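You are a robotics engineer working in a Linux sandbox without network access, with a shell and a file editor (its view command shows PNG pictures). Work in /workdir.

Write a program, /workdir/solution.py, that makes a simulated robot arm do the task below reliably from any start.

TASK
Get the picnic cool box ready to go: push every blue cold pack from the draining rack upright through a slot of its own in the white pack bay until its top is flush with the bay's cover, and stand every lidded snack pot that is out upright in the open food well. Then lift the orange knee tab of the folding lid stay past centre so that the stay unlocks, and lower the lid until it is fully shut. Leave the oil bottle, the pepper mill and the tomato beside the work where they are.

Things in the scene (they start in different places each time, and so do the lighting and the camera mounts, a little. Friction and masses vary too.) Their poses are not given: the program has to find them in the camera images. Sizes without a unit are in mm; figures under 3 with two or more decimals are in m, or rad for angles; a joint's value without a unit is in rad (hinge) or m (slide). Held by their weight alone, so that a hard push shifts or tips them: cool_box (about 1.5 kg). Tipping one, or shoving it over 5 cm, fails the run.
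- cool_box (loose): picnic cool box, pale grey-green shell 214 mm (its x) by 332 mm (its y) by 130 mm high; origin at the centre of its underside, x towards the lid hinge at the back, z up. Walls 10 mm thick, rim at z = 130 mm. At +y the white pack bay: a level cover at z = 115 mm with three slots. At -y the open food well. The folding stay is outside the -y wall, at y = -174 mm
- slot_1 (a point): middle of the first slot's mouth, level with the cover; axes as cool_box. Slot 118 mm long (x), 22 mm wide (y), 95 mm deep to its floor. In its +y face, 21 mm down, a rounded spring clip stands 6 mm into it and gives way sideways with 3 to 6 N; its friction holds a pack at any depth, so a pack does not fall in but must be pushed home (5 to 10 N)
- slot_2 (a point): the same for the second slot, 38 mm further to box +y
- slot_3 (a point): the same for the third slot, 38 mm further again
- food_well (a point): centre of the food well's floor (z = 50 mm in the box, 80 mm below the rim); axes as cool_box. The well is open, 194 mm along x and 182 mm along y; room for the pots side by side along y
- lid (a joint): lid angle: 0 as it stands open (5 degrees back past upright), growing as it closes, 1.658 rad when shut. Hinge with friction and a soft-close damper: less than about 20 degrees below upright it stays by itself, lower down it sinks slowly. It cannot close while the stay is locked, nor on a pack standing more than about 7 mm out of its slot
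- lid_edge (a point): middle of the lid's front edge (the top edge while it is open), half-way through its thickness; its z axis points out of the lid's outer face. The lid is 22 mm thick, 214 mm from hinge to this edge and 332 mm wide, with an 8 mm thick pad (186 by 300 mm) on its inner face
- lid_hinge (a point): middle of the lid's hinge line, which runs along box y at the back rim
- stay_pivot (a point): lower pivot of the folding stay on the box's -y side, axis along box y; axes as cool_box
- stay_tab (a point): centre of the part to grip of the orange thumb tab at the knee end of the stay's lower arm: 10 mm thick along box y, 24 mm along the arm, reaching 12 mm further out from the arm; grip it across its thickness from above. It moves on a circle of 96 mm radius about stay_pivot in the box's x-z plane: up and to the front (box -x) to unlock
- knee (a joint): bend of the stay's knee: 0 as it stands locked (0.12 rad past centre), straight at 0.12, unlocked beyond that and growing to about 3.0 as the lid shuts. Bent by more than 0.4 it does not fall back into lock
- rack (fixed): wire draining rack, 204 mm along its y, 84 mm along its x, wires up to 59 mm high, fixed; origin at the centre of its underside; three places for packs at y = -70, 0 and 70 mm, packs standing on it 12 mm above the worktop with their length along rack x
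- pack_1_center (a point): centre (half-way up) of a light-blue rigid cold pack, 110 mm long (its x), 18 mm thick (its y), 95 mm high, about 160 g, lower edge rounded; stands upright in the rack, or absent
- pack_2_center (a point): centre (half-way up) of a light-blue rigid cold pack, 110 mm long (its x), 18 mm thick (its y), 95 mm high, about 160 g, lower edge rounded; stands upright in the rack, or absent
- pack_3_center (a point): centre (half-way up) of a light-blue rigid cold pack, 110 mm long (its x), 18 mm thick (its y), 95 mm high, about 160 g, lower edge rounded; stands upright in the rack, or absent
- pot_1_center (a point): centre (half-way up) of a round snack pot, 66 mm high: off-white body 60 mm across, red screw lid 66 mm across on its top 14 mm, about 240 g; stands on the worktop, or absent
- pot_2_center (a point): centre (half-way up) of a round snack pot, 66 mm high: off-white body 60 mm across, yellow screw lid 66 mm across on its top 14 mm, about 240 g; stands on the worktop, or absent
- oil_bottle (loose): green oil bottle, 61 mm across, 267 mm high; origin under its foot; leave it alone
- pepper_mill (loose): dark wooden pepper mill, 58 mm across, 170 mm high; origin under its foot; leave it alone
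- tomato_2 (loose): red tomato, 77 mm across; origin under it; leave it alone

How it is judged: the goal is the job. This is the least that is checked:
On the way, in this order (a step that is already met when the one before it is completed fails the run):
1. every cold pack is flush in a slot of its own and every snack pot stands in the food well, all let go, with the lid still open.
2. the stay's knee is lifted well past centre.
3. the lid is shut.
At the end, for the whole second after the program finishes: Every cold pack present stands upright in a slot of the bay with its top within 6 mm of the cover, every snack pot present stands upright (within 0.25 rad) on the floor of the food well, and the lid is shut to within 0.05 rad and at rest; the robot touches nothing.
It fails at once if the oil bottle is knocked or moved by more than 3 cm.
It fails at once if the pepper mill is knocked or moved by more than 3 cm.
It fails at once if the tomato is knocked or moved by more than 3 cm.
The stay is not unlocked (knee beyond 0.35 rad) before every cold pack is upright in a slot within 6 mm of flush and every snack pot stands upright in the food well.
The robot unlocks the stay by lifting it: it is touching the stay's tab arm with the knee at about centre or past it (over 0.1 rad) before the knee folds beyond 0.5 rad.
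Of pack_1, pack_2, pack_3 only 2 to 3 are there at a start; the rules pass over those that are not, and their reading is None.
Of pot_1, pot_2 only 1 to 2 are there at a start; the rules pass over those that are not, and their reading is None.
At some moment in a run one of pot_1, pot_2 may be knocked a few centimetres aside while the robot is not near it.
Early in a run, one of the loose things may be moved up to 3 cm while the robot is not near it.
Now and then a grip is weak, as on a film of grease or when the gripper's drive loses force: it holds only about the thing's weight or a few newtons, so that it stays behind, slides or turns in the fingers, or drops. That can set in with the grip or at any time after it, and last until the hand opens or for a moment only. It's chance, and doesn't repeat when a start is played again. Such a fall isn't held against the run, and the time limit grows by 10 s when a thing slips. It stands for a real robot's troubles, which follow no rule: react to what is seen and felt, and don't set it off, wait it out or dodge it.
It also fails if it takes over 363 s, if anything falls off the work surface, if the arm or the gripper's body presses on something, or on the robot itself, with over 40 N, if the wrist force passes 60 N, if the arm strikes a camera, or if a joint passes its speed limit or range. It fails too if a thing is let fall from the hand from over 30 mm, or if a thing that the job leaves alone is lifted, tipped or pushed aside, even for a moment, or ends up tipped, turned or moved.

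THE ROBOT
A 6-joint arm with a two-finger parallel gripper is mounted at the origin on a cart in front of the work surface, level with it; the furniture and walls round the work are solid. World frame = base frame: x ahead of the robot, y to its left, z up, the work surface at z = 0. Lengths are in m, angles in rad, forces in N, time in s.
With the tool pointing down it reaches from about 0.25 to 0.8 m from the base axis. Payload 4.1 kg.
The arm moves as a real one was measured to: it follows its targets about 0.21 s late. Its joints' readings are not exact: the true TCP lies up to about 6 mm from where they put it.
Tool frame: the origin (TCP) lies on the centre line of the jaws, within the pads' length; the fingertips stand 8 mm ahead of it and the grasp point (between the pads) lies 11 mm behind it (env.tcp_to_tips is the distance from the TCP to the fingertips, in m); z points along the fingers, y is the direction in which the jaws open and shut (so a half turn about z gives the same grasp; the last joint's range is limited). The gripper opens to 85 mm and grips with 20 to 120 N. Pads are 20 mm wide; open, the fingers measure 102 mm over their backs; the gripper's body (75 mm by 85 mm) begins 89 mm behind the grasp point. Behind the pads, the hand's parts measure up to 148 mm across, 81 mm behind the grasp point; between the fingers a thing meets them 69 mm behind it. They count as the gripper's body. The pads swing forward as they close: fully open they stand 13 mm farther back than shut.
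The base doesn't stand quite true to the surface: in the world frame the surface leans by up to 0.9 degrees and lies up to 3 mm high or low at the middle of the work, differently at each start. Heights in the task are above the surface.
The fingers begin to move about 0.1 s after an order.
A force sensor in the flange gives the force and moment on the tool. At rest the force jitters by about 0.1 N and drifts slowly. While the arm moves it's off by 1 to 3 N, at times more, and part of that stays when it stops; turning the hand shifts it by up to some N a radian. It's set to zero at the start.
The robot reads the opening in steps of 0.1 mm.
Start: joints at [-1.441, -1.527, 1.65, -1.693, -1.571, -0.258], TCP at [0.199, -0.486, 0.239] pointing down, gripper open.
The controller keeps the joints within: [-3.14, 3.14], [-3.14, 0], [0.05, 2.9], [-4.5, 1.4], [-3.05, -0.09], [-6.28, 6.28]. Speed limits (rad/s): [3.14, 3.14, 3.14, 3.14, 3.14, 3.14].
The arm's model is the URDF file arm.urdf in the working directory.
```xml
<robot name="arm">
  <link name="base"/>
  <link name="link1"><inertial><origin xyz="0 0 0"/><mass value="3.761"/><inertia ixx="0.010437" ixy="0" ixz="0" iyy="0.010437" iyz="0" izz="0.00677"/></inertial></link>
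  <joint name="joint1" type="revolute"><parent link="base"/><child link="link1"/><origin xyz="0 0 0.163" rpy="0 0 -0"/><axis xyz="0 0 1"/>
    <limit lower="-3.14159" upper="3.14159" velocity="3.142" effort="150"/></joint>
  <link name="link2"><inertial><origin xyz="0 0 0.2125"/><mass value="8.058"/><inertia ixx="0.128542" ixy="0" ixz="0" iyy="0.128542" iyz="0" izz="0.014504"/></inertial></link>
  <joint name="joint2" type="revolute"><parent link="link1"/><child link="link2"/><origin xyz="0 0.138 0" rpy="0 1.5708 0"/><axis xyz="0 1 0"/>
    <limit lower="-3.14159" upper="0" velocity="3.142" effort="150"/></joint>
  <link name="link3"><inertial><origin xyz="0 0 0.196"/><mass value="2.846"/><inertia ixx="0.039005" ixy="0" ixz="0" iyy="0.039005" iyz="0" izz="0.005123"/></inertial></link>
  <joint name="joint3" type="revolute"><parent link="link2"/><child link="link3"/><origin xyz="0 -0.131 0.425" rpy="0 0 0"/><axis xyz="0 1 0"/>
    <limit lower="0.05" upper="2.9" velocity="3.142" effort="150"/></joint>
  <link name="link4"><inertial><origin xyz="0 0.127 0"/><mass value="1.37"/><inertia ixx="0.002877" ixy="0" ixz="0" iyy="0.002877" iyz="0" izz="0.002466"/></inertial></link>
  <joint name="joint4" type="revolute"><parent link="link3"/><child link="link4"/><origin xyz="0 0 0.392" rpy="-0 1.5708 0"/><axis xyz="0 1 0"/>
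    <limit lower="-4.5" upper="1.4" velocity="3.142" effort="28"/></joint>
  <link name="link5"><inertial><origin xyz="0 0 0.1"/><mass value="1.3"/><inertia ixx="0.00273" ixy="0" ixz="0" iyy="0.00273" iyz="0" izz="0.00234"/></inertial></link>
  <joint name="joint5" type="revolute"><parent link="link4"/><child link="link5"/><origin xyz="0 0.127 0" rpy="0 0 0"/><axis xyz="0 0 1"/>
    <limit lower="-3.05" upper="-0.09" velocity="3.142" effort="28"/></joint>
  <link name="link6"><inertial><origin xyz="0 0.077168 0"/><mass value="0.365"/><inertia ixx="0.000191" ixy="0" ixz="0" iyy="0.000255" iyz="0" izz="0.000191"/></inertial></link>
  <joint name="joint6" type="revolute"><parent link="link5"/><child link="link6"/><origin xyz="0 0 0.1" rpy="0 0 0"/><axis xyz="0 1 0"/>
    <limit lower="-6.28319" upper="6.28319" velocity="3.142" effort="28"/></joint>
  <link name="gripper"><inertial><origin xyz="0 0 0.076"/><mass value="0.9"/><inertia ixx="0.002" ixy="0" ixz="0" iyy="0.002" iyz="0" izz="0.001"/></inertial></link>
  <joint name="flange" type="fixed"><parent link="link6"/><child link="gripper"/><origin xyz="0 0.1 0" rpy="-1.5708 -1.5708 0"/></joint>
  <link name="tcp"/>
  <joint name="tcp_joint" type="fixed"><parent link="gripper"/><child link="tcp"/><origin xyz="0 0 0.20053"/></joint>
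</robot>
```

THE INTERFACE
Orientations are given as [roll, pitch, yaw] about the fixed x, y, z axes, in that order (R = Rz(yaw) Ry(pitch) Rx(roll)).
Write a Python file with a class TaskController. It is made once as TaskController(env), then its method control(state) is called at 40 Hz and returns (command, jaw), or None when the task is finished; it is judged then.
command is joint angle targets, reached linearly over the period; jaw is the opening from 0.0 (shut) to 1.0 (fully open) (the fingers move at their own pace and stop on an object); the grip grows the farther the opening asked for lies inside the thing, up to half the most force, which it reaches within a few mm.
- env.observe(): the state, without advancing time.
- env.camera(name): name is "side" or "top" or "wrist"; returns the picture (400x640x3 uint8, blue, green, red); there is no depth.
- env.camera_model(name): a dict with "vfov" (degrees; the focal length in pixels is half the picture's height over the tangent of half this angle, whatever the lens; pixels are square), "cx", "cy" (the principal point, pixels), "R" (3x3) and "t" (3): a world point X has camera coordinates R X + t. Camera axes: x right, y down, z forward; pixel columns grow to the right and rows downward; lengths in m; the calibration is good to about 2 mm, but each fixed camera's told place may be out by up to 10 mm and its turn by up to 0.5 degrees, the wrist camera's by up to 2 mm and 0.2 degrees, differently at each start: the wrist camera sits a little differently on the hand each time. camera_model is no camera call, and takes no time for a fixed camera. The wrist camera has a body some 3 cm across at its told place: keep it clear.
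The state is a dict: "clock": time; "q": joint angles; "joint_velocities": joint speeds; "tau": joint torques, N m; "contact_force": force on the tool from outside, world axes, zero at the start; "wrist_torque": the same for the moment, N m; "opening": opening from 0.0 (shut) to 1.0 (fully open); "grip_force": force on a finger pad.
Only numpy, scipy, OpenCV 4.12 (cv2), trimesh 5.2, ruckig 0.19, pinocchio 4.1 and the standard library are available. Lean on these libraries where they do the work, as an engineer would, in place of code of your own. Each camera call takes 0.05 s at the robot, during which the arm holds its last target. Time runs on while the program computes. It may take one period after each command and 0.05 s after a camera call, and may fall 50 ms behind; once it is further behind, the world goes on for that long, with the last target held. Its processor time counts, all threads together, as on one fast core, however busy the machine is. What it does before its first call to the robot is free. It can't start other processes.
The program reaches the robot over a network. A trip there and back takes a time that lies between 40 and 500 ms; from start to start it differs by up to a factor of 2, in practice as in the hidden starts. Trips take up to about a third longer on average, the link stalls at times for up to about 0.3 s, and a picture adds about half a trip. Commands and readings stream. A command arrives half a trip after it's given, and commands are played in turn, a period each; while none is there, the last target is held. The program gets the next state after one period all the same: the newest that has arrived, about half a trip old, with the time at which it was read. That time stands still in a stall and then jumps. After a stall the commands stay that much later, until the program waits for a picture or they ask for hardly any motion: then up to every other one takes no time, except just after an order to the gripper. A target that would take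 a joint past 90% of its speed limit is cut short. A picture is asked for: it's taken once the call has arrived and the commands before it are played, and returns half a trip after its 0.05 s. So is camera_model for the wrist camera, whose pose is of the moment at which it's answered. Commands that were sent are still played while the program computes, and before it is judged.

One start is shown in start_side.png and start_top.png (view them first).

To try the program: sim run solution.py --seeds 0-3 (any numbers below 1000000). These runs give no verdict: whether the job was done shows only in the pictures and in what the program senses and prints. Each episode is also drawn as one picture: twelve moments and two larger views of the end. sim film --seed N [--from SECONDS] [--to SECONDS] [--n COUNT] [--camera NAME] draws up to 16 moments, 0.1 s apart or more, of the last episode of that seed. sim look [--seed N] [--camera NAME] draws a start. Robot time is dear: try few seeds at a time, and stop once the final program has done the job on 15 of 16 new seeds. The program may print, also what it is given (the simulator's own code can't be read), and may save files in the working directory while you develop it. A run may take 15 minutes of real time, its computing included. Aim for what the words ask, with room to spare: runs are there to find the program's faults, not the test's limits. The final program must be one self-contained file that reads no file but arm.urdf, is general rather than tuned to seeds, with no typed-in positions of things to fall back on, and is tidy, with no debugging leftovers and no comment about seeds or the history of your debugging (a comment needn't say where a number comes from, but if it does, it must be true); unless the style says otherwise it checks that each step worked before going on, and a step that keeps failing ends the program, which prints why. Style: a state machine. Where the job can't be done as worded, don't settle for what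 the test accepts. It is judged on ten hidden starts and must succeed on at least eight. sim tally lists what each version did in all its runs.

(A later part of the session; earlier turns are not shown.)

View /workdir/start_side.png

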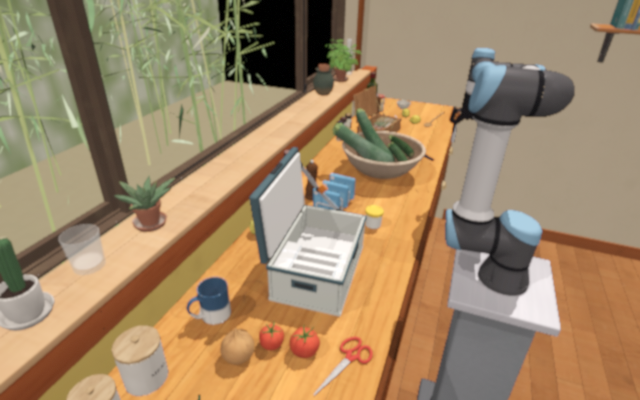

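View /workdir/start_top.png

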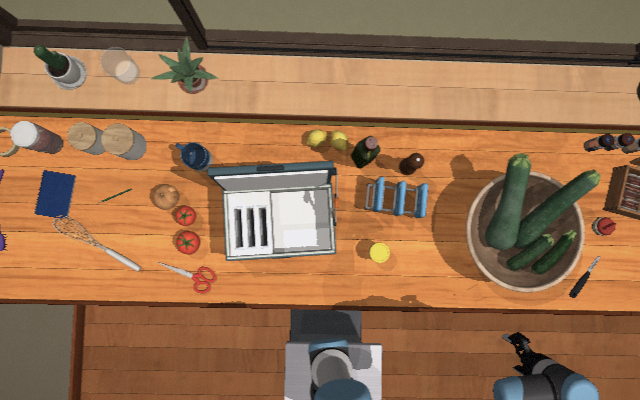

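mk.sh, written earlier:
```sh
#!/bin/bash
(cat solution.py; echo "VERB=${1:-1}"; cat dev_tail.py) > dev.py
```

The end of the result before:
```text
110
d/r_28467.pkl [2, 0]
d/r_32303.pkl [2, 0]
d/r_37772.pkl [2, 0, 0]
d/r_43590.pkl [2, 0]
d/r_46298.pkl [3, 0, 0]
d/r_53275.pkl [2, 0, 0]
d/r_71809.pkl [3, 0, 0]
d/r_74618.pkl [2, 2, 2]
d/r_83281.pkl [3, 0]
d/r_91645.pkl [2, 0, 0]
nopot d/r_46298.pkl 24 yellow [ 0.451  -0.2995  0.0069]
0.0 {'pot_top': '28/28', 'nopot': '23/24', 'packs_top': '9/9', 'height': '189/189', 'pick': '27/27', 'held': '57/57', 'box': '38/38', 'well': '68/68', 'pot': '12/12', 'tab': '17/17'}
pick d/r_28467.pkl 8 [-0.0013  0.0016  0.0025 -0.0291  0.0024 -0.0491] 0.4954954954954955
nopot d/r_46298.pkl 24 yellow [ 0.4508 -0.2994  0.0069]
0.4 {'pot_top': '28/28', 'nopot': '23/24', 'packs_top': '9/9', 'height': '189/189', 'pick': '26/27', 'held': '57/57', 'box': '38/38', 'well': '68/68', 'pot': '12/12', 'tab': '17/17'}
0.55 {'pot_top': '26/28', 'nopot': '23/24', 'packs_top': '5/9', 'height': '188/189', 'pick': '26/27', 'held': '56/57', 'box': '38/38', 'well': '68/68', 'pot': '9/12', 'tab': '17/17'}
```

```bash
cd /workdir; ./mk.sh 0; sim run dev.py --seeds 2000,305 | cut -c1-420; ./mk.sh 1; (cat dev.py; echo "MAX_PRESS_HEIGHT=0.054; PLAN={('insert_pack','insert_pack',28,1):('jaw',0.0,6.5,21),('pick_pack','pick_pack',12,2):('pose',(0,0,-0.006,0,0.22,0))}"; cat inj.py) > devA.py; sim run devA.py --seeds 301 | cut -c1-200 | grep -v find_pot
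```

```text
seed 2000: ran (153.77 s, 3.78 s of it while the program computed)
  peaks (forces smoothed over 0.04 s; joint_speed as a share of its limit): {'wrist_N': 24.59, 'joint_speed': 0.48}
  printed:
       #1 inspect box_edges [568.2 208.3   3.1] [-0.005 -0.002  0.01 ] q=0.36
       #2 pick_pack pack_edges [ 627.6 -225.1   65.6] [ 0.05   0.002 -0.007] q=0.55
       #9 pick_pack pack_edges [ 625.  -295.2   66.1] [ 0.042  0.001 -0.012] q=0.65
       #11 carry_pack pack_edges [  1.   -0.4 -19.2] [-0.001  0.007  0.001] q=0.73
    The cool box is packed and shut.
    saved d/r_74618.pkl qrange [-1.44 -1.92  0.97 -2.73 -1.58 -0.26] [ 0.26 -1.03  2.26 -1.32 -1.35  3.4 ] survey@0 pick_pack@6 carry_pac@15 insert_pa@20 press_pac@35 pick_pack@46 carry_pac@56 insert_pa@61 press_pac@75 pick_pot@88 place_pot@97 check_wor@111 inspect_s@112 lift_tab@115 inspect_s@131 lower_lid@135
seed 305: ran (153.8 s, 2.32 s of it while the program computed)
  peaks (forces smoothed over 0.04 s; joint_speed as a share of its limit): {'wrist_N': 22.36, 'joint_speed': 0.48}
  printed:
       #1 inspect box_edges [573.  203.5   2.2] [ 0.004 -0.     0.025] q=0.37
    The cool box is packed and shut.
    saved d/r_51655.pkl qrange [-1.44 -1.9   0.96 -2.74 -1.57 -0.26] [ 0.25 -1.11  2.25 -1.32 -1.32  3.37] survey@0 pick_pack@6 carry_pac@15 insert_pa@20 press_pac@34 pick_pack@47 carry_pac@56 insert_pa@62 press_pac@76 pick_pot@88 place_pot@98 check_wor@112 inspect_s@113 lift_tab@116 inspect_s@132 lower_lid@134
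seed 305 drawn, picture: /workdir/pics/film_28_305.png
seed 2000 drawn, picture: /workdir/pics/film_28_2000.png
2 run
seed 301: ran (242.98 s, 4.92 s of it while the program computed)
  peaks (forces smoothed over 0.04 s; joint_speed as a share of its limit): {'wrist_N': 27.28, 'joint_speed': 0.47}
  printed:
    0.1 survey 
       #0 survey box_edges [554.3 161.4  -0.2] [-0.     0.     0.106] q=0.97
    0.3 inspect 
       #1 inspect box_edges [553.  166.3   0.4] [-0.004  0.001  0.112] q=0.44
       #1 inspect box_edges [550.7 182.6  -0. ] [0.003 0.004 0.112] q=0.98
    5.4 pick_pack 
       #2 pick_pack pack_edges [ 651.9 -127.1   56.5] [-0.012 -0.    -0.134] q=0.72
        move 10.8-12.6 lim 12 ok=True peak [-0.4  0.6 -0.9] at box [  65.9 -318.5   75.1] w=44.0
    13.4 carry_pack 
       #3 carry_pack pack_edges [  0.7  -0.2 -17.9] [-0.     0.011  0.001] q=0.84
    18.6 insert_pack 
       #4 insert_pack pack_edges [  0.7  -0.1 -18.4] [-0.     0.012  0.001] q=0.92
       #4 insert_pack box_edges [551.4 183.5   1.2] [0.003 0.004 0.112] q=0.90
       #4 insert_pack box_edges [551.4 183.5   1.2] [0.003 0.004 0.112] q=0.91
       #5 insert_pack pack_edges [  0.9  -0.3 -18.9] [-0.     0.017  0.001] q=0.79
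       #5 insert_pack box_edges [551.3 183.7   0.9] [0.003 0.004 0.112] q=0.84
       #5 insert_pack box_edges [551.3 183.7   0.9] [0.003 0.004 0.112] q=0.84
        move 22.4-25.3 lim 10 ok=True peak [-0.4 -0.8  0.4] at box [-11.3 127.3 173.4] w=15.6
      INJECT 25.3 ('insert_pack', 'insert_pack', 28) ('jaw', 0.0, 6.5, 21)
        move 25.3-30.4 lim 28 ok=True peak [-1.1  0.   2.7] at box [-11.2 127.4 129.9] w=21.0
    30.8 inspect 
       #6 inspect box_edges [551.2 182.6  -0.3] [0.003 0.004 0.111] q=0.87
       #6 inspect box_edges [551.1 182.6  -0.3] [0.003 0.004 0.111] q=0.87
    33.2 regrip_pack (0.127, np.float64(0.06479661245861096))
        move 35.8-38.3 lim 12 ok=True peak [-0.6  0.6 -0.5] at box [-10.  127.  162.7] w=50.0
        move 39.1-41.6 lim 25 ok=True peak [ 0.2  1.3 -0.5] at box [-10.  126.9 142.9] w=14.6
    42.0 inspect 
       #7 inspect box_edges [551.1 182.5  -0.6] [0.003 0.004 0.112] q=0.87
       #7 inspect box_edges [551.1 182.5  -0.6] [0.003 0.004 0.112] q=0.87
    44.5 press_pack (0.127, np.float64(0.04012891170778179))
        move 46.6-51.9 lim 25 ok=True peak [-0.8  0.1  1.4] at box [-10.  127.  129.2] w=0.0
        move 51.9-54.4 lim 18 ok=False peak [-5.8 -2.9 20. ] at box [ -9.5 127.  123.7] w=0.0
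    54.4 inspect 
       #8 inspect box_edges [551.2 182.8   0. ] [0.003 0.004 0.111] q=0.97
    57.1 pick_pack 
       #9 pick_pack pack_edges [ 638.3 -196.2   55.6] [ 0.003  0.004 -0.125] q=0.78
      INJECT 62.3 ('pick_pack', 'pick_pack', 12) ('pose', (0, 0, -0.006, 0, 0.22, 0))
        move 62.3-64.0 lim 12 ok=True peak [-1.5  0.5 -0.1] at box [  44.3 -386.2   80.2] w=44.0
    64.8 carry_pack 
       #10 carry_pack pack_edges [ -1.6   0.9 -21.1] [-0.001 -0.013 -0.001] q=0.75
    70.0 insert_pack 
       #11 insert_pack pack_edges [ -1.    0.3 -24.1] [-0.001 -0.007  0.001] q=0.72
       #11 insert_pack box_edges [551.2 183.3   1. ] [0.003 0.004 0.111] q=0.89
       #11 insert_pack box_edges [551.2 183.3   1.1] [0.003 0.004 0.111] q=0.89
       #12 insert_pack pack_edges [ -1.2   0.2 -26.5] [-0.001 -0.016 -0.001] q=0.71
       #12 insert_pack box_edges [551.  183.4   0.7] [0.003 0.004 0.111] q=0.89
       #12 insert_pack box_edges [551.  183.4   0.7] [0.003 0.004 0.111] q=0.89
        move 74.2-77.2 lim 10 ok=True peak [-1.4  0.5  0.4] at box [ -8.5  88.7 180.9] w=15.3
        move 77.2-79.9 lim 28 ok=False peak [-5.4 -2.5 27.7] at box [ -6.9  88.9 169.8] w=15.3
    80.3 inspect 
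       #13 inspect box_edges [553.7 183.8   0.1] [0.003 0.004 0.094] q=0.87
       #13 inspect box_edges [553.7 183.8   0.1] [0.003 0.004 0.094] q=0.86
    82.7 regrip_pack (0.089, np.float64(0.07782856568700025))
        move 85.3-87.8 lim 12 ok=True peak [-0.8 -0.3  1.4] at box [-10.   89.  175.7] w=50.0
        move 88.6-94.4 lim 25 ok=True peak [-6.7  0.3 21.5] at box [ -8.5  89.  144.8] w=14.9
    94.8 inspect 
       #14 inspect box_edges [558.6 184.7  -0.2] [0.003 0.004 0.086] q=0.90
       #14 inspect box_edges [558.6 184.7  -0.2] [0.003 0.004 0.086] q=0.90
    97.2 press_pack (0.089, np.float64(0.04374554253463739))
        move 99.3-105.1 lim 25 ok=True peak [ 1.1 -0.5  2. ] at box [ -9.9  89.  129.3] w=-0.0
        move 105.1-108.1 lim 18 ok=False peak [-5.5 -2.8 20.7] at box [ -9.3  89.  123.1] w=-0.0
    108.1 inspect 
       #15 inspect box_edges [558.5 184.6  -0.4] [0.003 0.004 0.087] q=0.99
    110.7 pick_pack 
       #16 pick_pack pack_edges [ 620.2 -264.6   54.9] [-0.002  0.005 -0.127] q=0.73
        move 116.0-117.8 lim 12 ok=True peak [ 0.1 -0.2 -1.5] at box [  22.4 -452.6   74.1] w=44.0
    118.5 carry_pack 
       #17 carry_pack pack_edges [ -0.2   0.2 -14.9] [0.001 0.018 0.001] q=0.84
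    123.8 insert_pack 
       #18 insert_pack pack_edges [  0.1   0.3 -14.4] [0.    0.016 0.002] q=0.95
       #18 insert_pack box_edges [558.1 185.   -0.1] [0.003 0.004 0.087] q=0.94
       #19 insert_pack pack_edges [ -0.1   0.3 -14. ] [0.    0.014 0.002] q=0.95
       #19 insert_pack box_edges [557.8 185.3  -0.4] [0.003 0.004 0.087] q=0.95
        move 126.9-129.8 lim 10 ok=True peak [ 0.4 -0.1  0.9] at box [-10.2  50.7 168.4] w=15.7
        move 129.8-135.5 lim 28 ok=True peak [ 0.2 -4.7  2.9] at box [-10.1  50.2 129.7] w=15.7
    135.9 inspect 
       #20 inspect box_edges [558.2 186.   -0.6] [0.003 0.004 0.084] q=0.89
       #20 inspect box_edges [558.2 186.   -0.6] [0.003 0.004 0.084] q=0.89
    138.6 press_pack (0.051, np.float64(0.040763120905047454))
        move 140.7-146.0 lim 25 ok=True peak [-0.1  1.2  1.4] at box [-10.   51.  129.2] w=-0.0
        move 146.0-148.5 lim 18 ok=False peak [-6.1 -1.5 21.5] at box [ -9.5  51.  123.5] w=-0.0
    148.5 inspect 
       #21 inspect box_edges [558.4 186.   -0.1] [0.003 0.004 0.085] q=0.99
    151.3 pick_pot 
        move 156.8-159.8 lim 12 ok=True peak [ 0.5  1.5 -0. ] at box [-144.4 -323.9   21.5] w=84.9
    160.5 place_pot 
        move 165.9-172.9 lim 7 ok=False peak [-1.9 -0.  14.2] at box [ 37.8 -65.   70.1] w=63.5
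    173.3 inspect 
       #24 inspect box_edges [558.4 185.9  -0.4] [0.003 0.004 0.085] q=0.98
    175.6 pick_pot 
        move 181.6-184.2 lim 12 ok=True peak [-1.5  0.7  0. ] at box [-147.8 -482.9   22. ] w=84.9
    185.0 place_pot 
        move 190.7-197.5 lim 7 ok=False peak [-4.  -0.7 27.3] at box [-49.7 -65.   71.3] w=63.5
    197.9 inspect 
       #27 inspect box_edges [558.3 186.   -0.1] [0.003 0.004 0.085] q=0.99
    200.4 check_worktop 
    200.7 inspect_stay 
       #29 inspect_stay box_edges [553.2 183.2   0.1] [0.003 0.004 0.083] q=0.94
        find_tab  0.99
    203.7 lift_tab 
        move 205.9-207.6 lim 12 ok=True peak [0.6 1.  0.5] at box [  42.3 -174.   209.3] w=30.1
        move 208.4-210.1 lim 30 ok=True peak [-1.5  2.9  3.3] at box [  30.8 -173.6  215.8] w=4.8
        move 210.1-212.7 lim 30 ok=True peak [ 0.   2.2 -1.2] at box [  18.6 -173.4  220.5] w=4.8
        move 212.7-215.3 lim 30 ok=True peak [ 0.   2.6 -0.9] at box [   5.8 -173.3  223.5] w=4.8
        move 215.3-217.9 lim 30 ok=True peak [ 1.5  1.8 -1.2] at box [  -7.1 -173.3  224.9] w=4.8
    220.0 inspect_stay 
       #30 inspect_stay box_edges [553.9 182.6  -0.1] [0.003 0.004 0.085] q=0.94
        find_tab  1.51
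    223.6 lower_lid 
        move 226.6-228.7 lim 12 ok=True peak [1.  1.7 0.3] at box [159.3 -60.  322.9] w=0.0
        move 228.7-236.2 lim 12 ok=True peak [ 2.5  0.1 -0.8] at box [-79.  -60.  173.1] w=0.0
        move 236.2-239.8 lim 12 ok=False peak [-11.5  -0.7  23.4] at box [-80.1 -60.  160.7] w=0.0
    The cool box is packed and shut.
    saved d/r_87201.pkl qrange [-1.44 -1.91  1.   -2.7  -1.64 -0.26] [ 0.31 -0.95  2.25 -1.31 -1.24  3.34] survey@0 pick_pack@5 carry_pac@13 insert_pa@19 regrip_pa@33 press_pac@44 pick_pack@57 carry_p
seed 301 drawn, picture: /workdir/pics/film_29_301.png
1 run
```

```bash
cd /workdir && cat -n solution.py | sed -n 1,520p
```

```bash
cd /workdir && cat -n solution.py | sed -n 521,800p
```

```bash
cd /workdir && cat -n solution.py | sed -n 801,1200p; cat t13.py; cat mk.sh; sim tally | tail -40
```

```text
     1	"""Pack a picnic cool box: cold packs into their slots, snack pots into the well, unlock the stay, shut the lid.
     2	
     3	The top camera tells roughly where things are. Everything is measured again with the wrist camera just
     4	before it is touched, so that errors of the arm's joint readings largely cancel. Contacts are made by feel.
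     5	Lengths are in m, angles in rad, forces in N; poses are 4x4 matrices.
     6	"""
     7	import itertools
     8	from collections import Counter
     9	from functools import cached_property
    10	
    11	import cv2
    12	import numpy as np
    13	import pinocchio as pin
    14	from scipy.ndimage import uniform_filter1d
    15	from scipy.optimize import least_squares
    16	from scipy.spatial.transform import Rotation
    17	
    18	cv2.setNumThreads(1)
    19	
    20	PERIOD = 0.025
    21	JAW_SPAN = 0.085
    22	DOWN = np.diag([-1.0, 1.0, -1.0, 1.0])   # the tool pointing down, its jaws along y and its camera towards -x
    23	TIP_RETREAT = 0.013                      # how much farther back the fingertips stand when fully open
    24	
    25	# The cool box, in its own frame.
    26	COVER_Z, RIM_Z, WELL_Z = 0.115, 0.130, 0.050
    27	SLOT_X, SLOT_YS = -0.010, (0.051, 0.089, 0.127)
    28	SLOT_HALF = (0.059, 0.011)
    29	SEAL = (0.1030, 0.1635, 0.131)           # half sizes and height of the line between the pale rim and its dark band
    30	BAND = (0.1090, 0.1700, 0.126)           # the same for the band's outer edge
    31	WELL_Y, WELL_HALF = -0.065, (0.097, 0.091)
    32	STAY_PIVOT = (-0.0105, -0.174, RIM_Z)
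    33	TAB_RADIUS, TAB_THICKNESS = 0.096, 0.010
    34	TAB_LOCKED = 0.94                        # elevation of the tab, seen from the pivot, while the stay is locked
    35	HINGE = (0.107, 0.0, RIM_Z)
    36	LID_THICKNESS, LID_SHUT = 0.022, 1.658
    37	
    38	PACK_HALF = np.array([0.055, 0.009, 0.0475])
    39	PACK_ROUNDING = 0.007
    40	RACK_SEAT, RACK_PITCH = 0.012, 0.070     # height at which the packs stand in the rack, and their spacing
    41	POT_HEIGHT, POT_LID_RADIUS = 0.066, 0.033
    42	PACK_WIDTH, POT_WIDTH = 2 * PACK_HALF[1], 2 * POT_LID_RADIUS
    43	POT_COLOURS = ("red", "yellow")
    44	# Range of hue in degrees, and least saturation.
    45	COLOURS = {"red": (-25, 14, 0.35), "yellow": (39, 85, 0.35), "orange": (8, 40, 0.42)}
    46	VEILS = (0.0, 0.2, 0.35, 0.5)            # shares of scattered light that a smear on a lens may add
    47	
    48	# Motion. Heights are above the worktop and places are in the box's frame.
    49	TURN_SPEED, MAX_JOINT_SPEED = 0.9, 2.4
    50	ARM_STIFFNESS = 12000.0                  # N/m
    51	FEEL_LEAD, PUSH_LEAD = 0.002, 0.004      # how far a target may run ahead of the readings, which bounds the force
    52	TRAVEL_Z = 0.26                          # of the empty hand
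    53	CARRY_Z = 0.170                          # of a carried thing's underside
    54	GATE_X = -0.075                          # where the hand passes in front of the stay
    55	PACK_GRIP_DEPTH = 0.038
    56	PACK_OPENING, SLOT_OPENING, TAB_OPENING = 0.044, 0.030, 0.030
    57	FLUSH_AS_FELT, FLUSH_AS_SEEN = 0.004, 0.008
    58	MAX_PRESS_HEIGHT = 0.062                 # a pack standing higher is not yet guided by the slot
    59	PACK_TURNS = (-0.3, 0.55)                # turns in the fingers that the hand has room to make up for by leaning
    60	FIRM_GRIP = 35.0                         # a pad force below this means that the drive has lost force
    61	POT_GRIP_Z = 0.020                       # of the fingertips above the pot's foot
    62	POT_PLACES = [(x, WELL_Y + y) for y in (0.0, 0.028, -0.024) for x in (0.038, -0.050)]
    63	TAB_LEAN, TAB_GRIP_DEPTH = 0.1, 0.009
    64	TAB_LIFT, TAB_UNLOCKED = 0.6, 0.48       # turn of the stay's lower arm that is ordered, and that is enough
    65	LID_PUSH_RADIUS, LID_PUSH_Y, LID_PUSH_LEAN = 0.188, -0.06, 0.3
    66	MAX_TRIES = 5
    67	
    68	
    69	class StepFailed(Exception):
    70	    """A step did not have the effect it should have had."""
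    71	
    72	
    73	class GiveUp(Exception):
    74	    """Trying again would not help."""
    75	
    76	
    77	# ---------------------------------------------------------------- geometry
    78	
    79	def pose(x=0.0, y=0.0, z=0.0, roll=0.0, pitch=0.0, yaw=0.0):
    80	    result = np.eye(4)
    81	    result[:3, :3] = pin.rpy.rpyToMatrix(roll, pitch, yaw)
    82	    result[:3, 3] = x, y, z
    83	    return result
    84	
    85	
    86	def coordinates(matrix):
    87	    """The inverse of pose()."""
    88	    return np.r_[matrix[:3, 3], pin.rpy.matrixToRpy(matrix[:3, :3].copy())]
    89	
    90	
    91	def transform(matrix, points):
    92	    return np.asarray(points) @ matrix[:3, :3].T + matrix[:3, 3]
    93	
    94	
    95	def local(frame, points):
    96	    return transform(np.linalg.inv(frame), points)
    97	
    98	
    99	def hand(x, y, z, pitch=0.0, yaw=0.0):
   100	    """A pose of the tool, turned from pointing down."""
   101	    return pose(x, y, z, 0.0, pitch, yaw) @ DOWN
   102	
   103	
   104	def raised(matrix, height):
   105	    return pose(z=height) @ matrix
   106	
   107	
   108	def level(matrix):
   109	    """The same place and heading, standing upright."""
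   110	    return pose(*matrix[:3, 3], yaw=coordinates(matrix)[5])
   111	
   112	
   113	def distance(one, other):
   114	    return np.linalg.norm(one[:3, 3] - other[:3, 3])
   115	
   116	
   117	def corners(*ranges):
   118	    return np.array(list(itertools.product(*ranges)), float)
   119	
   120	
   121	def unit(vectors):
   122	    return vectors / np.linalg.norm(vectors, axis=-1, keepdims=True)
   123	
   124	
   125	# ---------------------------------------------------------------- pictures
   126	
   127	class View:
   128	    """A picture with its camera's geometry; `fingers` are point clouds that enclose the hand's parts."""
   129	
   130	    def __init__(self, image, model, world_to_camera, fingers=()):
   131	        self.image, self.model = image, model
   132	        self.focal = image.shape[0] / 2 / np.tan(np.radians(model["vfov"]) / 2)
   133	        self.principal = np.array([model["cx"], model["cy"]])
   134	        self.world_to_camera = world_to_camera
   135	        self.origin = np.linalg.inv(world_to_camera)[:3, 3]
   136	        self.fingers = list(fingers)
   137	        self.hide(fingers)
   138	
   139	    def hide(self, clouds):
   140	        """Leave out of all measurements what lies within the silhouettes of these point clouds."""
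   141	        self.clear = np.zeros(self.image.shape[:2], np.uint8)
   142	        self.clear[3:-3, 3:-3] = 1
   143	        for cloud in clouds:
   144	            self.clear[self.silhouette(cloud)] = 0
   145	
   146	    def unveiled(self, share):
   147	        """The same view, less this share of a blurred copy such as a smeared lens lays over it."""
   148	        if share == 0:
   149	            return self
   150	        light = (self.image.astype(np.float32) / 255) ** 2.2
   151	        haze = cv2.GaussianBlur(cv2.resize(light, None, fx=0.25, fy=0.25, interpolation=cv2.INTER_AREA), (0, 0), 7)
   152	        light = np.maximum(light - share * cv2.resize(haze, light.shape[1::-1]), 0.15 * light) / (1 - share)
   153	        return View(255 * light ** (1 / 2.2), self.model, self.world_to_camera, self.fingers)
   154	
   155	    def project(self, points):
   156	        seen = transform(self.world_to_camera, points)
   157	        return self.focal * seen[..., :2] / seen[..., 2:] + self.principal
   158	
   159	    def on_plane(self, pixels, frame, height):
   160	        """Where the pixels' rays meet the plane z = `height` of `frame`, in that frame."""
   161	        flat = (np.asarray(pixels, float) - self.principal) / self.focal
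   162	        camera = np.linalg.inv(self.world_to_camera @ frame)
   163	        rays = np.concatenate([flat, np.ones_like(flat[..., :1])], axis=-1) @ camera[:3, :3].T
   164	        return camera[:3, 3] + rays * (height - camera[2, 3]) / rays[..., 2:]
   165	
   166	    def silhouette(self, cloud):
   167	        mask = np.zeros(self.image.shape[:2], np.uint8)
   168	        cv2.fillConvexPoly(mask, cv2.convexHull(np.rint(self.project(cloud)).astype(np.int32)), 1)
   169	        return mask > 0
   170	
   171	    @staticmethod
   172	    def sample(channel, pixels):
   173	        grid = pixels.astype(np.float32).reshape(-1, pixels.shape[-2], 2)
   174	        return cv2.remap(channel, grid, None, cv2.INTER_LINEAR).reshape(pixels.shape[:-1] + channel.shape[2:])
   175	
   176	    @cached_property
   177	    def smooth(self):
   178	        return cv2.GaussianBlur(self.image.astype(np.float32) / 255, (5, 5), 0.7)
   179	
   180	    @cached_property
   181	    def brightness(self):
   182	        return cv2.cvtColor(self.smooth, cv2.COLOR_BGR2GRAY)
   183	
   184	    @cached_property
   185	    def blueness(self):
   186	        """About 0.3 on a pack, 0 on grey and -0.4 on wood; a smear pulls it towards that of the surroundings."""
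   187	        blue, _, red = cv2.split(self.smooth)
   188	        return (blue - red) / (blue + red + 0.12)
   189	
   190	    @cached_property
   191	    def hsv(self):
   192	        hue, saturation, value = cv2.split(cv2.cvtColor(self.smooth, cv2.COLOR_BGR2HSV))
   193	        return (hue + 90) % 360 - 90, saturation, value
   194	
   195	    @cached_property
   196	    def wood_hue(self):
   197	        hue, saturation, _ = self.hsv
   198	        return np.median(hue[(saturation > 0.35) & (hue > 15) & (hue < 42)])
   199	
   200	    def mask(self, colour):
   201	        """Pixels of a warm colour. Yellow is told from the worktop's own hue."""
   202	        hue, saturation, value = self.hsv
   203	        low, high, pale = COLOURS[colour]
   204	        if colour == "yellow":
   205	            low = min(low, 1.2 * self.wood_hue)
   206	        found = (hue > low) & (hue < high) & (saturation > pale) & (value > 0.1)
   207	        return without_specks(found, 3)
   208	
   209	    def match(self, mask, cloud):
   210	        """Pixels of the cloud's visible silhouette that are in the mask, and those that are not."""
   211	        inside = mask[self.silhouette(cloud) & (self.clear > 0)]
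   212	        hits = np.count_nonzero(inside)
   213	        return hits, inside.size - hits
   214	
   215	
   216	def without_specks(mask, size):
   217	    return cv2.morphologyEx(mask.astype(np.uint8), cv2.MORPH_OPEN, np.ones((size, size)))
   218	
   219	
   220	def outlines(mask, min_area):
   221	    found, _ = cv2.findContours(mask, cv2.RETR_EXTERNAL, cv2.CHAIN_APPROX_NONE)
   222	    return [contour[:, 0] for contour in found if cv2.contourArea(contour) >= min_area]
   223	
   224	
   225	# ---------------------------------------------------------------- fitting models to edges
   226	# An edge model maps (view, pose) to points on the thing, the picture directions in which the
   227	# channel falls across them, and their standard errors in pixels.
   228	
   229	def box_lines():
   230	    """Points on the box's edges, the direction of each edge, its darker side and its error."""
   231	    rows = []
   232	
   233	    def line(start, end, dark, error):
   234	        start, end = np.array(start), np.array(end)
   235	        count = int(np.linalg.norm(end - start) / (0.005 * max(1.0, 1.2 * error)))
   236	        for share in (np.arange(count) + 1) / (count + 1):
   237	            rows.append([*(start + share * (end - start)), *unit(end - start), *dark, error])
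   238	
   239	    long, wide = SLOT_HALF
   240	    for sign in (-1, 1):
   241	        for y in SLOT_YS:
   242	            edge_x, edge_y = SLOT_X + sign * long, y + sign * wide
   243	            line((SLOT_X - long, edge_y, COVER_Z), (SLOT_X + long, edge_y, COVER_Z), (0, -sign, 0), 0.5)
   244	            line((edge_x, y - wide, COVER_Z), (edge_x, y + wide, COVER_Z), (-sign, 0, 0), 0.5)
   245	    for (front, side, top), outward, error in ((SEAL, 1, 1.0), (BAND, -1, 2.0)):
   246	        line((-front, -side, top), (-front, side, top), (-outward, 0, 0), error)
   247	        for sign in (-1, 1):
   248	            line((-front, sign * side, top), (0.8 * front, sign * side, top), (0, sign * outward, 0), error)
   249	    rows = np.array(rows)
   250	    return rows[:, :3], rows[:, 3:6], rows[:, 6:9], rows[:, 9]
   251	
   252	
   253	BOX_LINES = box_lines()
   254	
   255	
   256	def box_edges(view, box):
   257	    points, along, dark, errors = BOX_LINES
   258	    here, ahead, aside = (view.project(transform(box, points + 0.001 * step)) for step in (0, along, dark))
   259	    normals = unit(ahead - here)[:, ::-1] * (1, -1)
   260	    return points, normals * np.sign(np.sum(normals * (aside - here), axis=1))[:, None], errors
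   261	
   262	
   263	def pack_cloud():
   264	    """Points on the rounded corners of a pack."""
   265	    directions = unit(np.array([d for d in corners(*[(-1, -0.45, 0, 0.45, 1)] * 3) if abs(d).max() == 1]))
   266	    return np.vstack([sign * (PACK_HALF - PACK_ROUNDING) + PACK_ROUNDING * directions[(directions * sign >= 0).all(1)]
   267	                      for sign in corners(*[(-1, 1)] * 3)])
   268	
   269	
   270	PACK_CLOUD = pack_cloud()
   271	
   272	
   273	def pack_edges(view, pack):
   274	    """The outline of a pack, a point every few pixels."""
   275	    pixels = view.project(transform(pack, PACK_CLOUD))
   276	    ring = cv2.convexHull(pixels.astype(np.float32), returnPoints=False)[:, 0]
   277	    ring = np.r_[ring, ring[0]]
   278	    sides = np.diff(pixels[ring], axis=0)
   279	    arc = np.r_[0, np.cumsum(np.linalg.norm(sides, axis=1))]
   280	    stations = np.arange(0.0, arc[-1], 3.0)
   281	    points = np.column_stack([np.interp(stations, arc, axis) for axis in PACK_CLOUD[ring].T])
   282	    normals = unit(sides[np.searchsorted(arc, stations, side="right") - 1])[:, ::-1] * (1, -1)
   283	    return points, normals, np.full(len(points), 0.6)
   284	
   285	
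   286	def search_edges(view, channel, model, guess, shifts, yaws, blur):
   287	    """The pose among the shifted and turned guesses whose edges best match the picture."""
   288	    best_score, best = -np.inf, guess
   289	    for yaw in yaws:
   290	        turned = guess @ pose(yaw=yaw)
   291	        points, normals, _ = (part[::2] for part in model(view, turned))
   292	        moved = (points + shifts[:, None]).reshape(-1, 3)
   293	        pixels = view.project(transform(turned, moved)).reshape(len(shifts), -1, 2)
   294	        inner, outer = view.sample(channel, pixels - blur * normals), view.sample(channel, pixels + blur * normals)
   295	        contrast = np.clip((inner - outer) / (inner + outer + 0.1), -0.25, 0.25)
   296	        scores = np.sum(contrast * view.sample(view.clear, pixels), axis=1)
   297	        if scores.max() > best_score:
   298	            best_score, best = scores.max(), turned @ pose(*shifts[scores.argmax()])
   299	    return best
   300	
   301	
   302	def fit_edges(view, channel, model, guess, spread, reaches, contrast, start=None):
   303	    """Refine a pose known to within `spread`; returns it and the share of its visible edges that match."""
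   304	    step = np.zeros(6) if start is None else coordinates(np.linalg.inv(guess) @ start)
   305	    for reach in reaches:
   306	        current = guess @ pose(*step)
   307	        points, normals, errors = model(view, current)
   308	        pixels = view.project(transform(current, points))
   309	        visible = view.sample(view.clear, pixels) > 0
   310	        if visible.sum() < 12:
   311	            return current, 0.0
   312	        offsets = np.arange(-reach - 1.25, reach + 1.3, 0.25)
   313	        across = pixels[:, None] + offsets[:, None] * normals[:, None]
   314	        profiles, colours, offsets = view.sample(channel, across), view.sample(view.smooth, across), offsets[4:-4]
   315	        fall = profiles[:, :-8] - profiles[:, 8:]
   316	        peaks = (fall * np.exp(-0.5 * (offsets / reach) ** 2)).argmax(axis=1)
   317	        strong = fall[np.arange(len(fall)), peaks] > contrast
   318	        # The channel picks the edge; the full colour change places it without bias.
   319	        change = np.linalg.norm(colours[:, :-8] - colours[:, 8:], axis=2)
   320	        peaks = np.where(abs(offsets - offsets[peaks, None]) <= 1.25, change, -1).argmax(axis=1)
   321	        used = visible & strong & (abs(offsets[peaks]) <= reach)
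   322	        targets = (pixels + offsets[peaks, None] * normals)[used]
   323	        points, normals, scales = points[used], normals[used], np.maximum(errors[used], reach / 4)
   324	
   325	        def misfit(trial):
   326	            return np.sum((view.project(transform(guess @ pose(*trial), points)) - targets) * normals, axis=1) / scales
   327	
   328	        def residuals(extra):
   329	            error = misfit(step + extra)
   330	            return np.r_[0.6 * np.sign(error) * np.sqrt(np.log1p(error ** 2)), (step + extra) / spread]
   331	
   332	        step = step + least_squares(residuals, np.zeros(6), x_scale=spread, max_nfev=12, ftol=1e-4).x
   333	    return guess @ pose(*step), np.sum(abs(misfit(step)) < 2) / visible.sum()
   334	
   335	
   336	def square_grid(reach, spacing):
   337	    steps = np.arange(-reach, reach + spacing / 2, spacing)
   338	    return corners(steps, steps, [0.0])
   339	
   340	
   341	# ---------------------------------------------------------------- finding things
   342	
   343	def within_reach(points):
   344	    return (points[..., 0] > 0.2) & (np.hypot(points[..., 0], points[..., 1]) < 0.76)
   345	
   346	
   347	def find_box(view):
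   348	    """The box in the top view: the largest pale grey patch in reach, then its rim and slots."""
   349	    _, saturation, value = view.hsv
   350	    pixels = np.dstack(np.meshgrid(np.arange(value.shape[1]), np.arange(value.shape[0])))
   351	    ground = view.on_plane(pixels, np.eye(4), COVER_Z)
   352	    grey = (saturation < 0.3) & (ground[..., 0] > 0.25) & (np.hypot(ground[..., 0], ground[..., 1]) < 0.85)
   353	    size = int(0.3 * view.focal / view.origin[2])
   354	    density = cv2.blur((grey * value).astype(np.float32), (size, size))
   355	    x, y, _ = ground[np.unravel_index(density.argmax(), density.shape)]
   356	    rough = search_edges(view, view.brightness, box_edges, pose(x, y), square_grid(0.08, 0.005),
   357	                         np.arange(-0.6, 0.61, 0.04), 1.2)
   358	    return fit_edges(view, view.brightness, box_edges, rough, np.array([0.01, 0.01, 0.003, 0.003, 0.003, 0.05]),
   359	                     (2, 1.5), 0.025)
   360	
   361	
   362	def refine_box(view, guess, tilt):
   363	    """The box in a wrist view, its lean known to within `tilt`. If it is not at the guess, look further round."""
   364	    fits = []
   365	    for slack, yaws in ((0.004, [0.0]), (0.054, np.arange(-0.09, 0.1, 0.03))):
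   366	        start = search_edges(view, view.brightness, box_edges, guess, square_grid(slack, 0.002), yaws, 2.5)
   367	        spread = np.array([slack, slack, 0.005, tilt, tilt, 0.05])
   368	        fits.append(fit_edges(view, view.brightness, box_edges, guess, spread, (5, 3, 2, 1.5), 0.025, start))
   369	        if fits[-1][1] > 0.91:
   370	            break
   371	    return max(fits, key=lambda fit: fit[1])
   372	
   373	
   374	def find_packs(view, ground, faintest):
   375	    """Rough poses of the bars that have the size of an upright pack seen from above, down to a blueness."""
   376	    height = RACK_SEAT + 1.6 * PACK_HALF[2]
   377	    wire = 1 + 2 * round(0.0035 * view.focal / (view.origin[2] - height))
   378	    bars = []
   379	    for threshold in np.arange(0.14, faintest - 0.01, -0.04):
   380	        for outline in outlines(without_specks(view.blueness > threshold, wire), 40):
   381	            flat = view.on_plane(outline, ground, height)[:, :2]
   382	            centre, sizes, angle = cv2.minAreaRect((1000 * flat).astype(np.float32))
   383	            yaw = (np.radians(angle + (90 if sizes[1] > sizes[0] else 0)) + np.pi / 2) % np.pi - np.pi / 2
   384	            pack = ground @ pose(*np.array(centre) / 1000, RACK_SEAT + PACK_HALF[2], yaw=yaw)
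   385	            if 85 < max(sizes) < 160 and min(sizes) < 0.5 * max(sizes) and within_reach(pack[:3, 3]):
   386	                bars.append((min(max(sizes), 2000 * PACK_HALF[0]), pack))
   387	    packs = []
   388	    for _, pack in sorted(bars, key=lambda bar: -bar[0]):    # a bar seen in full goes before a part of it
   389	        if all(distance(pack, other) > 0.04 for other in packs):
   390	            packs.append(pack)
   391	    return packs
   392	
   393	
   394	def fit_pack(view, guess, spread, reaches):
   395	    """The exponential makes the step from blue to grey count for more than that from grey to wood."""
   396	    return fit_edges(view, np.exp(4 * view.blueness), pack_edges, guess, np.array(spread), reaches, 0.07)
   397	
   398	
   399	def find_held_pack(view, tool, held):
   400	    """The pack between the fingers, which may have slid or turned since it was at `held` in the tool."""
   401	    blue = view.unveiled(VEILS[1]).blueness > 0.08
   402	
   403	    def overlap(pack):
   404	        return max(1, np.subtract(*view.match(blue, transform(pack, PACK_CLOUD))))
   405	
   406	    # The pads keep it centred and square, up to the error of the camera's mount.
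   407	    x, _, z, _, pitch, _ = coordinates(DOWN @ held)
   408	    held = DOWN @ pose(x, 0, z, pitch=pitch)
   409	    near = fit_pack(view, tool @ held, (0.004, 0.0015, 0.003, 0.002, 0.02, 0.002), (7, 3, 2))
   410	    if near[1] > 0.7:
   411	        return near
   412	    slips = corners(np.arange(-0.016, 0.017, 0.008), np.arange(-0.036, 0.04, 0.006), np.arange(-0.5, 0.51, 0.125))
   413	    best = max((tool @ pose(x, 0, z, pitch=pitch) @ held for x, z, pitch in slips), key=overlap)
   414	    far = fit_pack(view, best, (0.01, 0.0015, 0.01, 0.002, 0.1, 0.002), (12, 8, 4, 2))
   415	    return max(near, far, key=lambda fit: fit[1] * overlap(fit[0]))
   416	
   417	
   418	def pack_height(view, box, slot_y):
   419	    """How far a pack stands out of a slot, or None if it is empty: from above, a higher pack looks longer."""
   420	    middle, *sides = (view.project(transform(box, corners(SLOT_X + np.linspace(-0.045, 0.045, 15), [y], [COVER_Z])))
   421	                      for y in (slot_y, slot_y - 0.019, slot_y + 0.019))
   422	    inside = view.sample(view.blueness, middle)
   423	    cover = min(np.median(view.sample(view.blueness, side)) for side in sides)
   424	    if np.median(inside) < cover + 0.055:
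   425	        return None
   426	    threshold = cover + 0.5 * (np.percentile(inside, 20) - cover)
   427	    for outline in outlines(without_specks(view.blueness > threshold, 7), 600):
   428	        if sum(cv2.pointPolygonTest(outline, tuple(pixel), True) > -3 for pixel in middle) > len(middle) / 2:
   429	            length = np.ptp(view.on_plane(outline, box, COVER_Z)[:, 0])
   430	            camera_height = local(box, view.origin)[2] - COVER_Z
   431	            return max(0.0, PACK_ROUNDING + camera_height * (1 - 2 * PACK_HALF[0] / length))
   432	    return None
   433	
   434	
   435	def find_pot(view, ground, colour):
   436	    """The foot of the pot with a lid of this colour that stands on `ground`, or None."""
   437	    mask = 0
   438	    for share in VEILS:
   439	        clearer = view.unveiled(share)
   440	        mask = mask | clearer.mask(colour)
   441	        foot = find_lid(clearer, ground, mask)
   442	        if foot is not None:
   443	            return foot
   444	    return None
   445	
   446	
   447	def find_lid(view, ground, mask):
   448	    """The point below a solid disc of the mask that has an edge all round at a lid's size, or None."""
   449	    depth = cv2.distanceTransform(mask, cv2.DIST_L2, 5)
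   450	    pixel = (local(ground, view.origin)[2] - POT_HEIGHT) / view.focal
   451	    pixels = np.argwhere(depth * pixel > 0.5 * POT_LID_RADIUS)[:, ::-1]
   452	    pixels = pixels[::1 + len(pixels) // 12000]
   453	    centres = view.on_plane(pixels, ground, POT_HEIGHT)
   454	    scales = transform(view.world_to_camera @ ground, centres)[:, 2] / view.focal
   455	    roomy = depth[pixels[:, 1], pixels[:, 0]] * scales > 0.75 * POT_LID_RADIUS
   456	    centres = centres[roomy & within_reach(transform(ground, centres))]
   457	    if not len(centres):
   458	        return None
   459	    angles = np.linspace(0, 2 * np.pi, 36, endpoint=False)
   460	    ring = np.column_stack([np.cos(angles), np.sin(angles), 0 * angles])
   461	    inner, outer = (view.sample(view.smooth, view.project(transform(ground, centres[:, None] + radius * ring)))
   462	                    for radius in POT_LID_RADIUS + np.array([-1, 1]) * max(0.0025, 1.1 * pixel))
   463	    scores = np.minimum(np.linalg.norm(inner - outer, axis=2) / 0.09, 1).mean(axis=1)
   464	    if scores.max() < 0.8:
   465	        return None
   466	    best = (scores > scores.max() - 0.02) & (np.linalg.norm(centres - centres[scores.argmax()], axis=1) < 0.01)
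   467	    return transform(ground, centres[best].mean(axis=0) * (1, 1, 0))
   468	
   469	
   470	def free_heading(view, foot, preferred):
   471	    """The hand's heading round a pot that leaves the most bare worktop behind the open fingers."""
   472	    hue, saturation, _ = view.hsv
   473	    cluttered = ((abs(hue - view.wood_hue) > 12) | (saturation < 0.42)).astype(np.float32)
   474	    strips = corners(np.arange(-0.036, 0.037, 0.004), np.outer((-1, 1), np.arange(0.052, 0.095, 0.004)).ravel(), [0.06])
   475	    weights = 0.1 - abs(strips[:, 1])
   476	
   477	    def cost(yaw):
   478	        found = view.sample(cluttered, view.project(transform(pose(*foot, yaw=yaw), strips)))
   479	        return np.average(found, weights=weights) + 0.015 * abs(yaw)
   480	
   481	    return min(preferred + np.arange(-11, 8) * 0.15, key=cost)
   482	
   483	
   484	def tab_frame(box, elevation):
   485	    """At the stay's pivot, with x pointing at the tab."""
   486	    return box @ pose(*STAY_PIVOT, pitch=-elevation)
   487	
   488	
   489	def find_tab(view, box):
   490	    """The elevation of the orange tab on its circle, or None."""
   491	    orange = np.any([view.unveiled(share).mask("orange") for share in VEILS], axis=0)
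   492	    block = corners((TAB_RADIUS - 0.012, TAB_RADIUS + 0.010), (-0.005, 0.005), (-0.016, 0.008))
   493	    trials = corners(TAB_LOCKED + np.arange(-0.14, 1.3, 0.02), np.arange(-0.008, 0.009, 0.002))
   494	    hits, misses = np.array([view.match(orange, transform(tab_frame(box, elevation), block + (0, aside, 0)))
   495	                             for elevation, aside in trials]).T
   496	    shares = hits / np.maximum(hits + misses, 50)
   497	    return trials[shares > shares.max() - 0.03, 0].mean() if shares.max() > 0.4 else None
   498	
   499	
   500	# ---------------------------------------------------------------- the robot
   501	
   502	class Robot:
   503	    """Motions, grips and pictures. Methods that take time are generators which yield once a period."""
   504	
   505	    def __init__(self, env):
   506	        self.env = env
   507	        self.model = pin.buildModelFromUrdf("arm.urdf")
   508	        self.data = self.model.createData()
   509	        self.tcp = self.model.getFrameId("tcp")
   510	        self.state = env.observe()
   511	        self.q = np.array(self.state["q"])
   512	        self.jaw = 1.0
   513	        self.cameras = {name: env.camera_model(name) for name in ("top", "wrist")}
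   514	        self.tool_to_camera = self.extrinsics("wrist") @ self.forward(self.q)
   515	
   516	    def extrinsics(self, name):
   517	        camera = self.cameras[name]
   518	        return pin.SE3(np.array(camera["R"]), np.array(camera["t"])).homogeneous
   519	
   520	    def forward(self, q):
```

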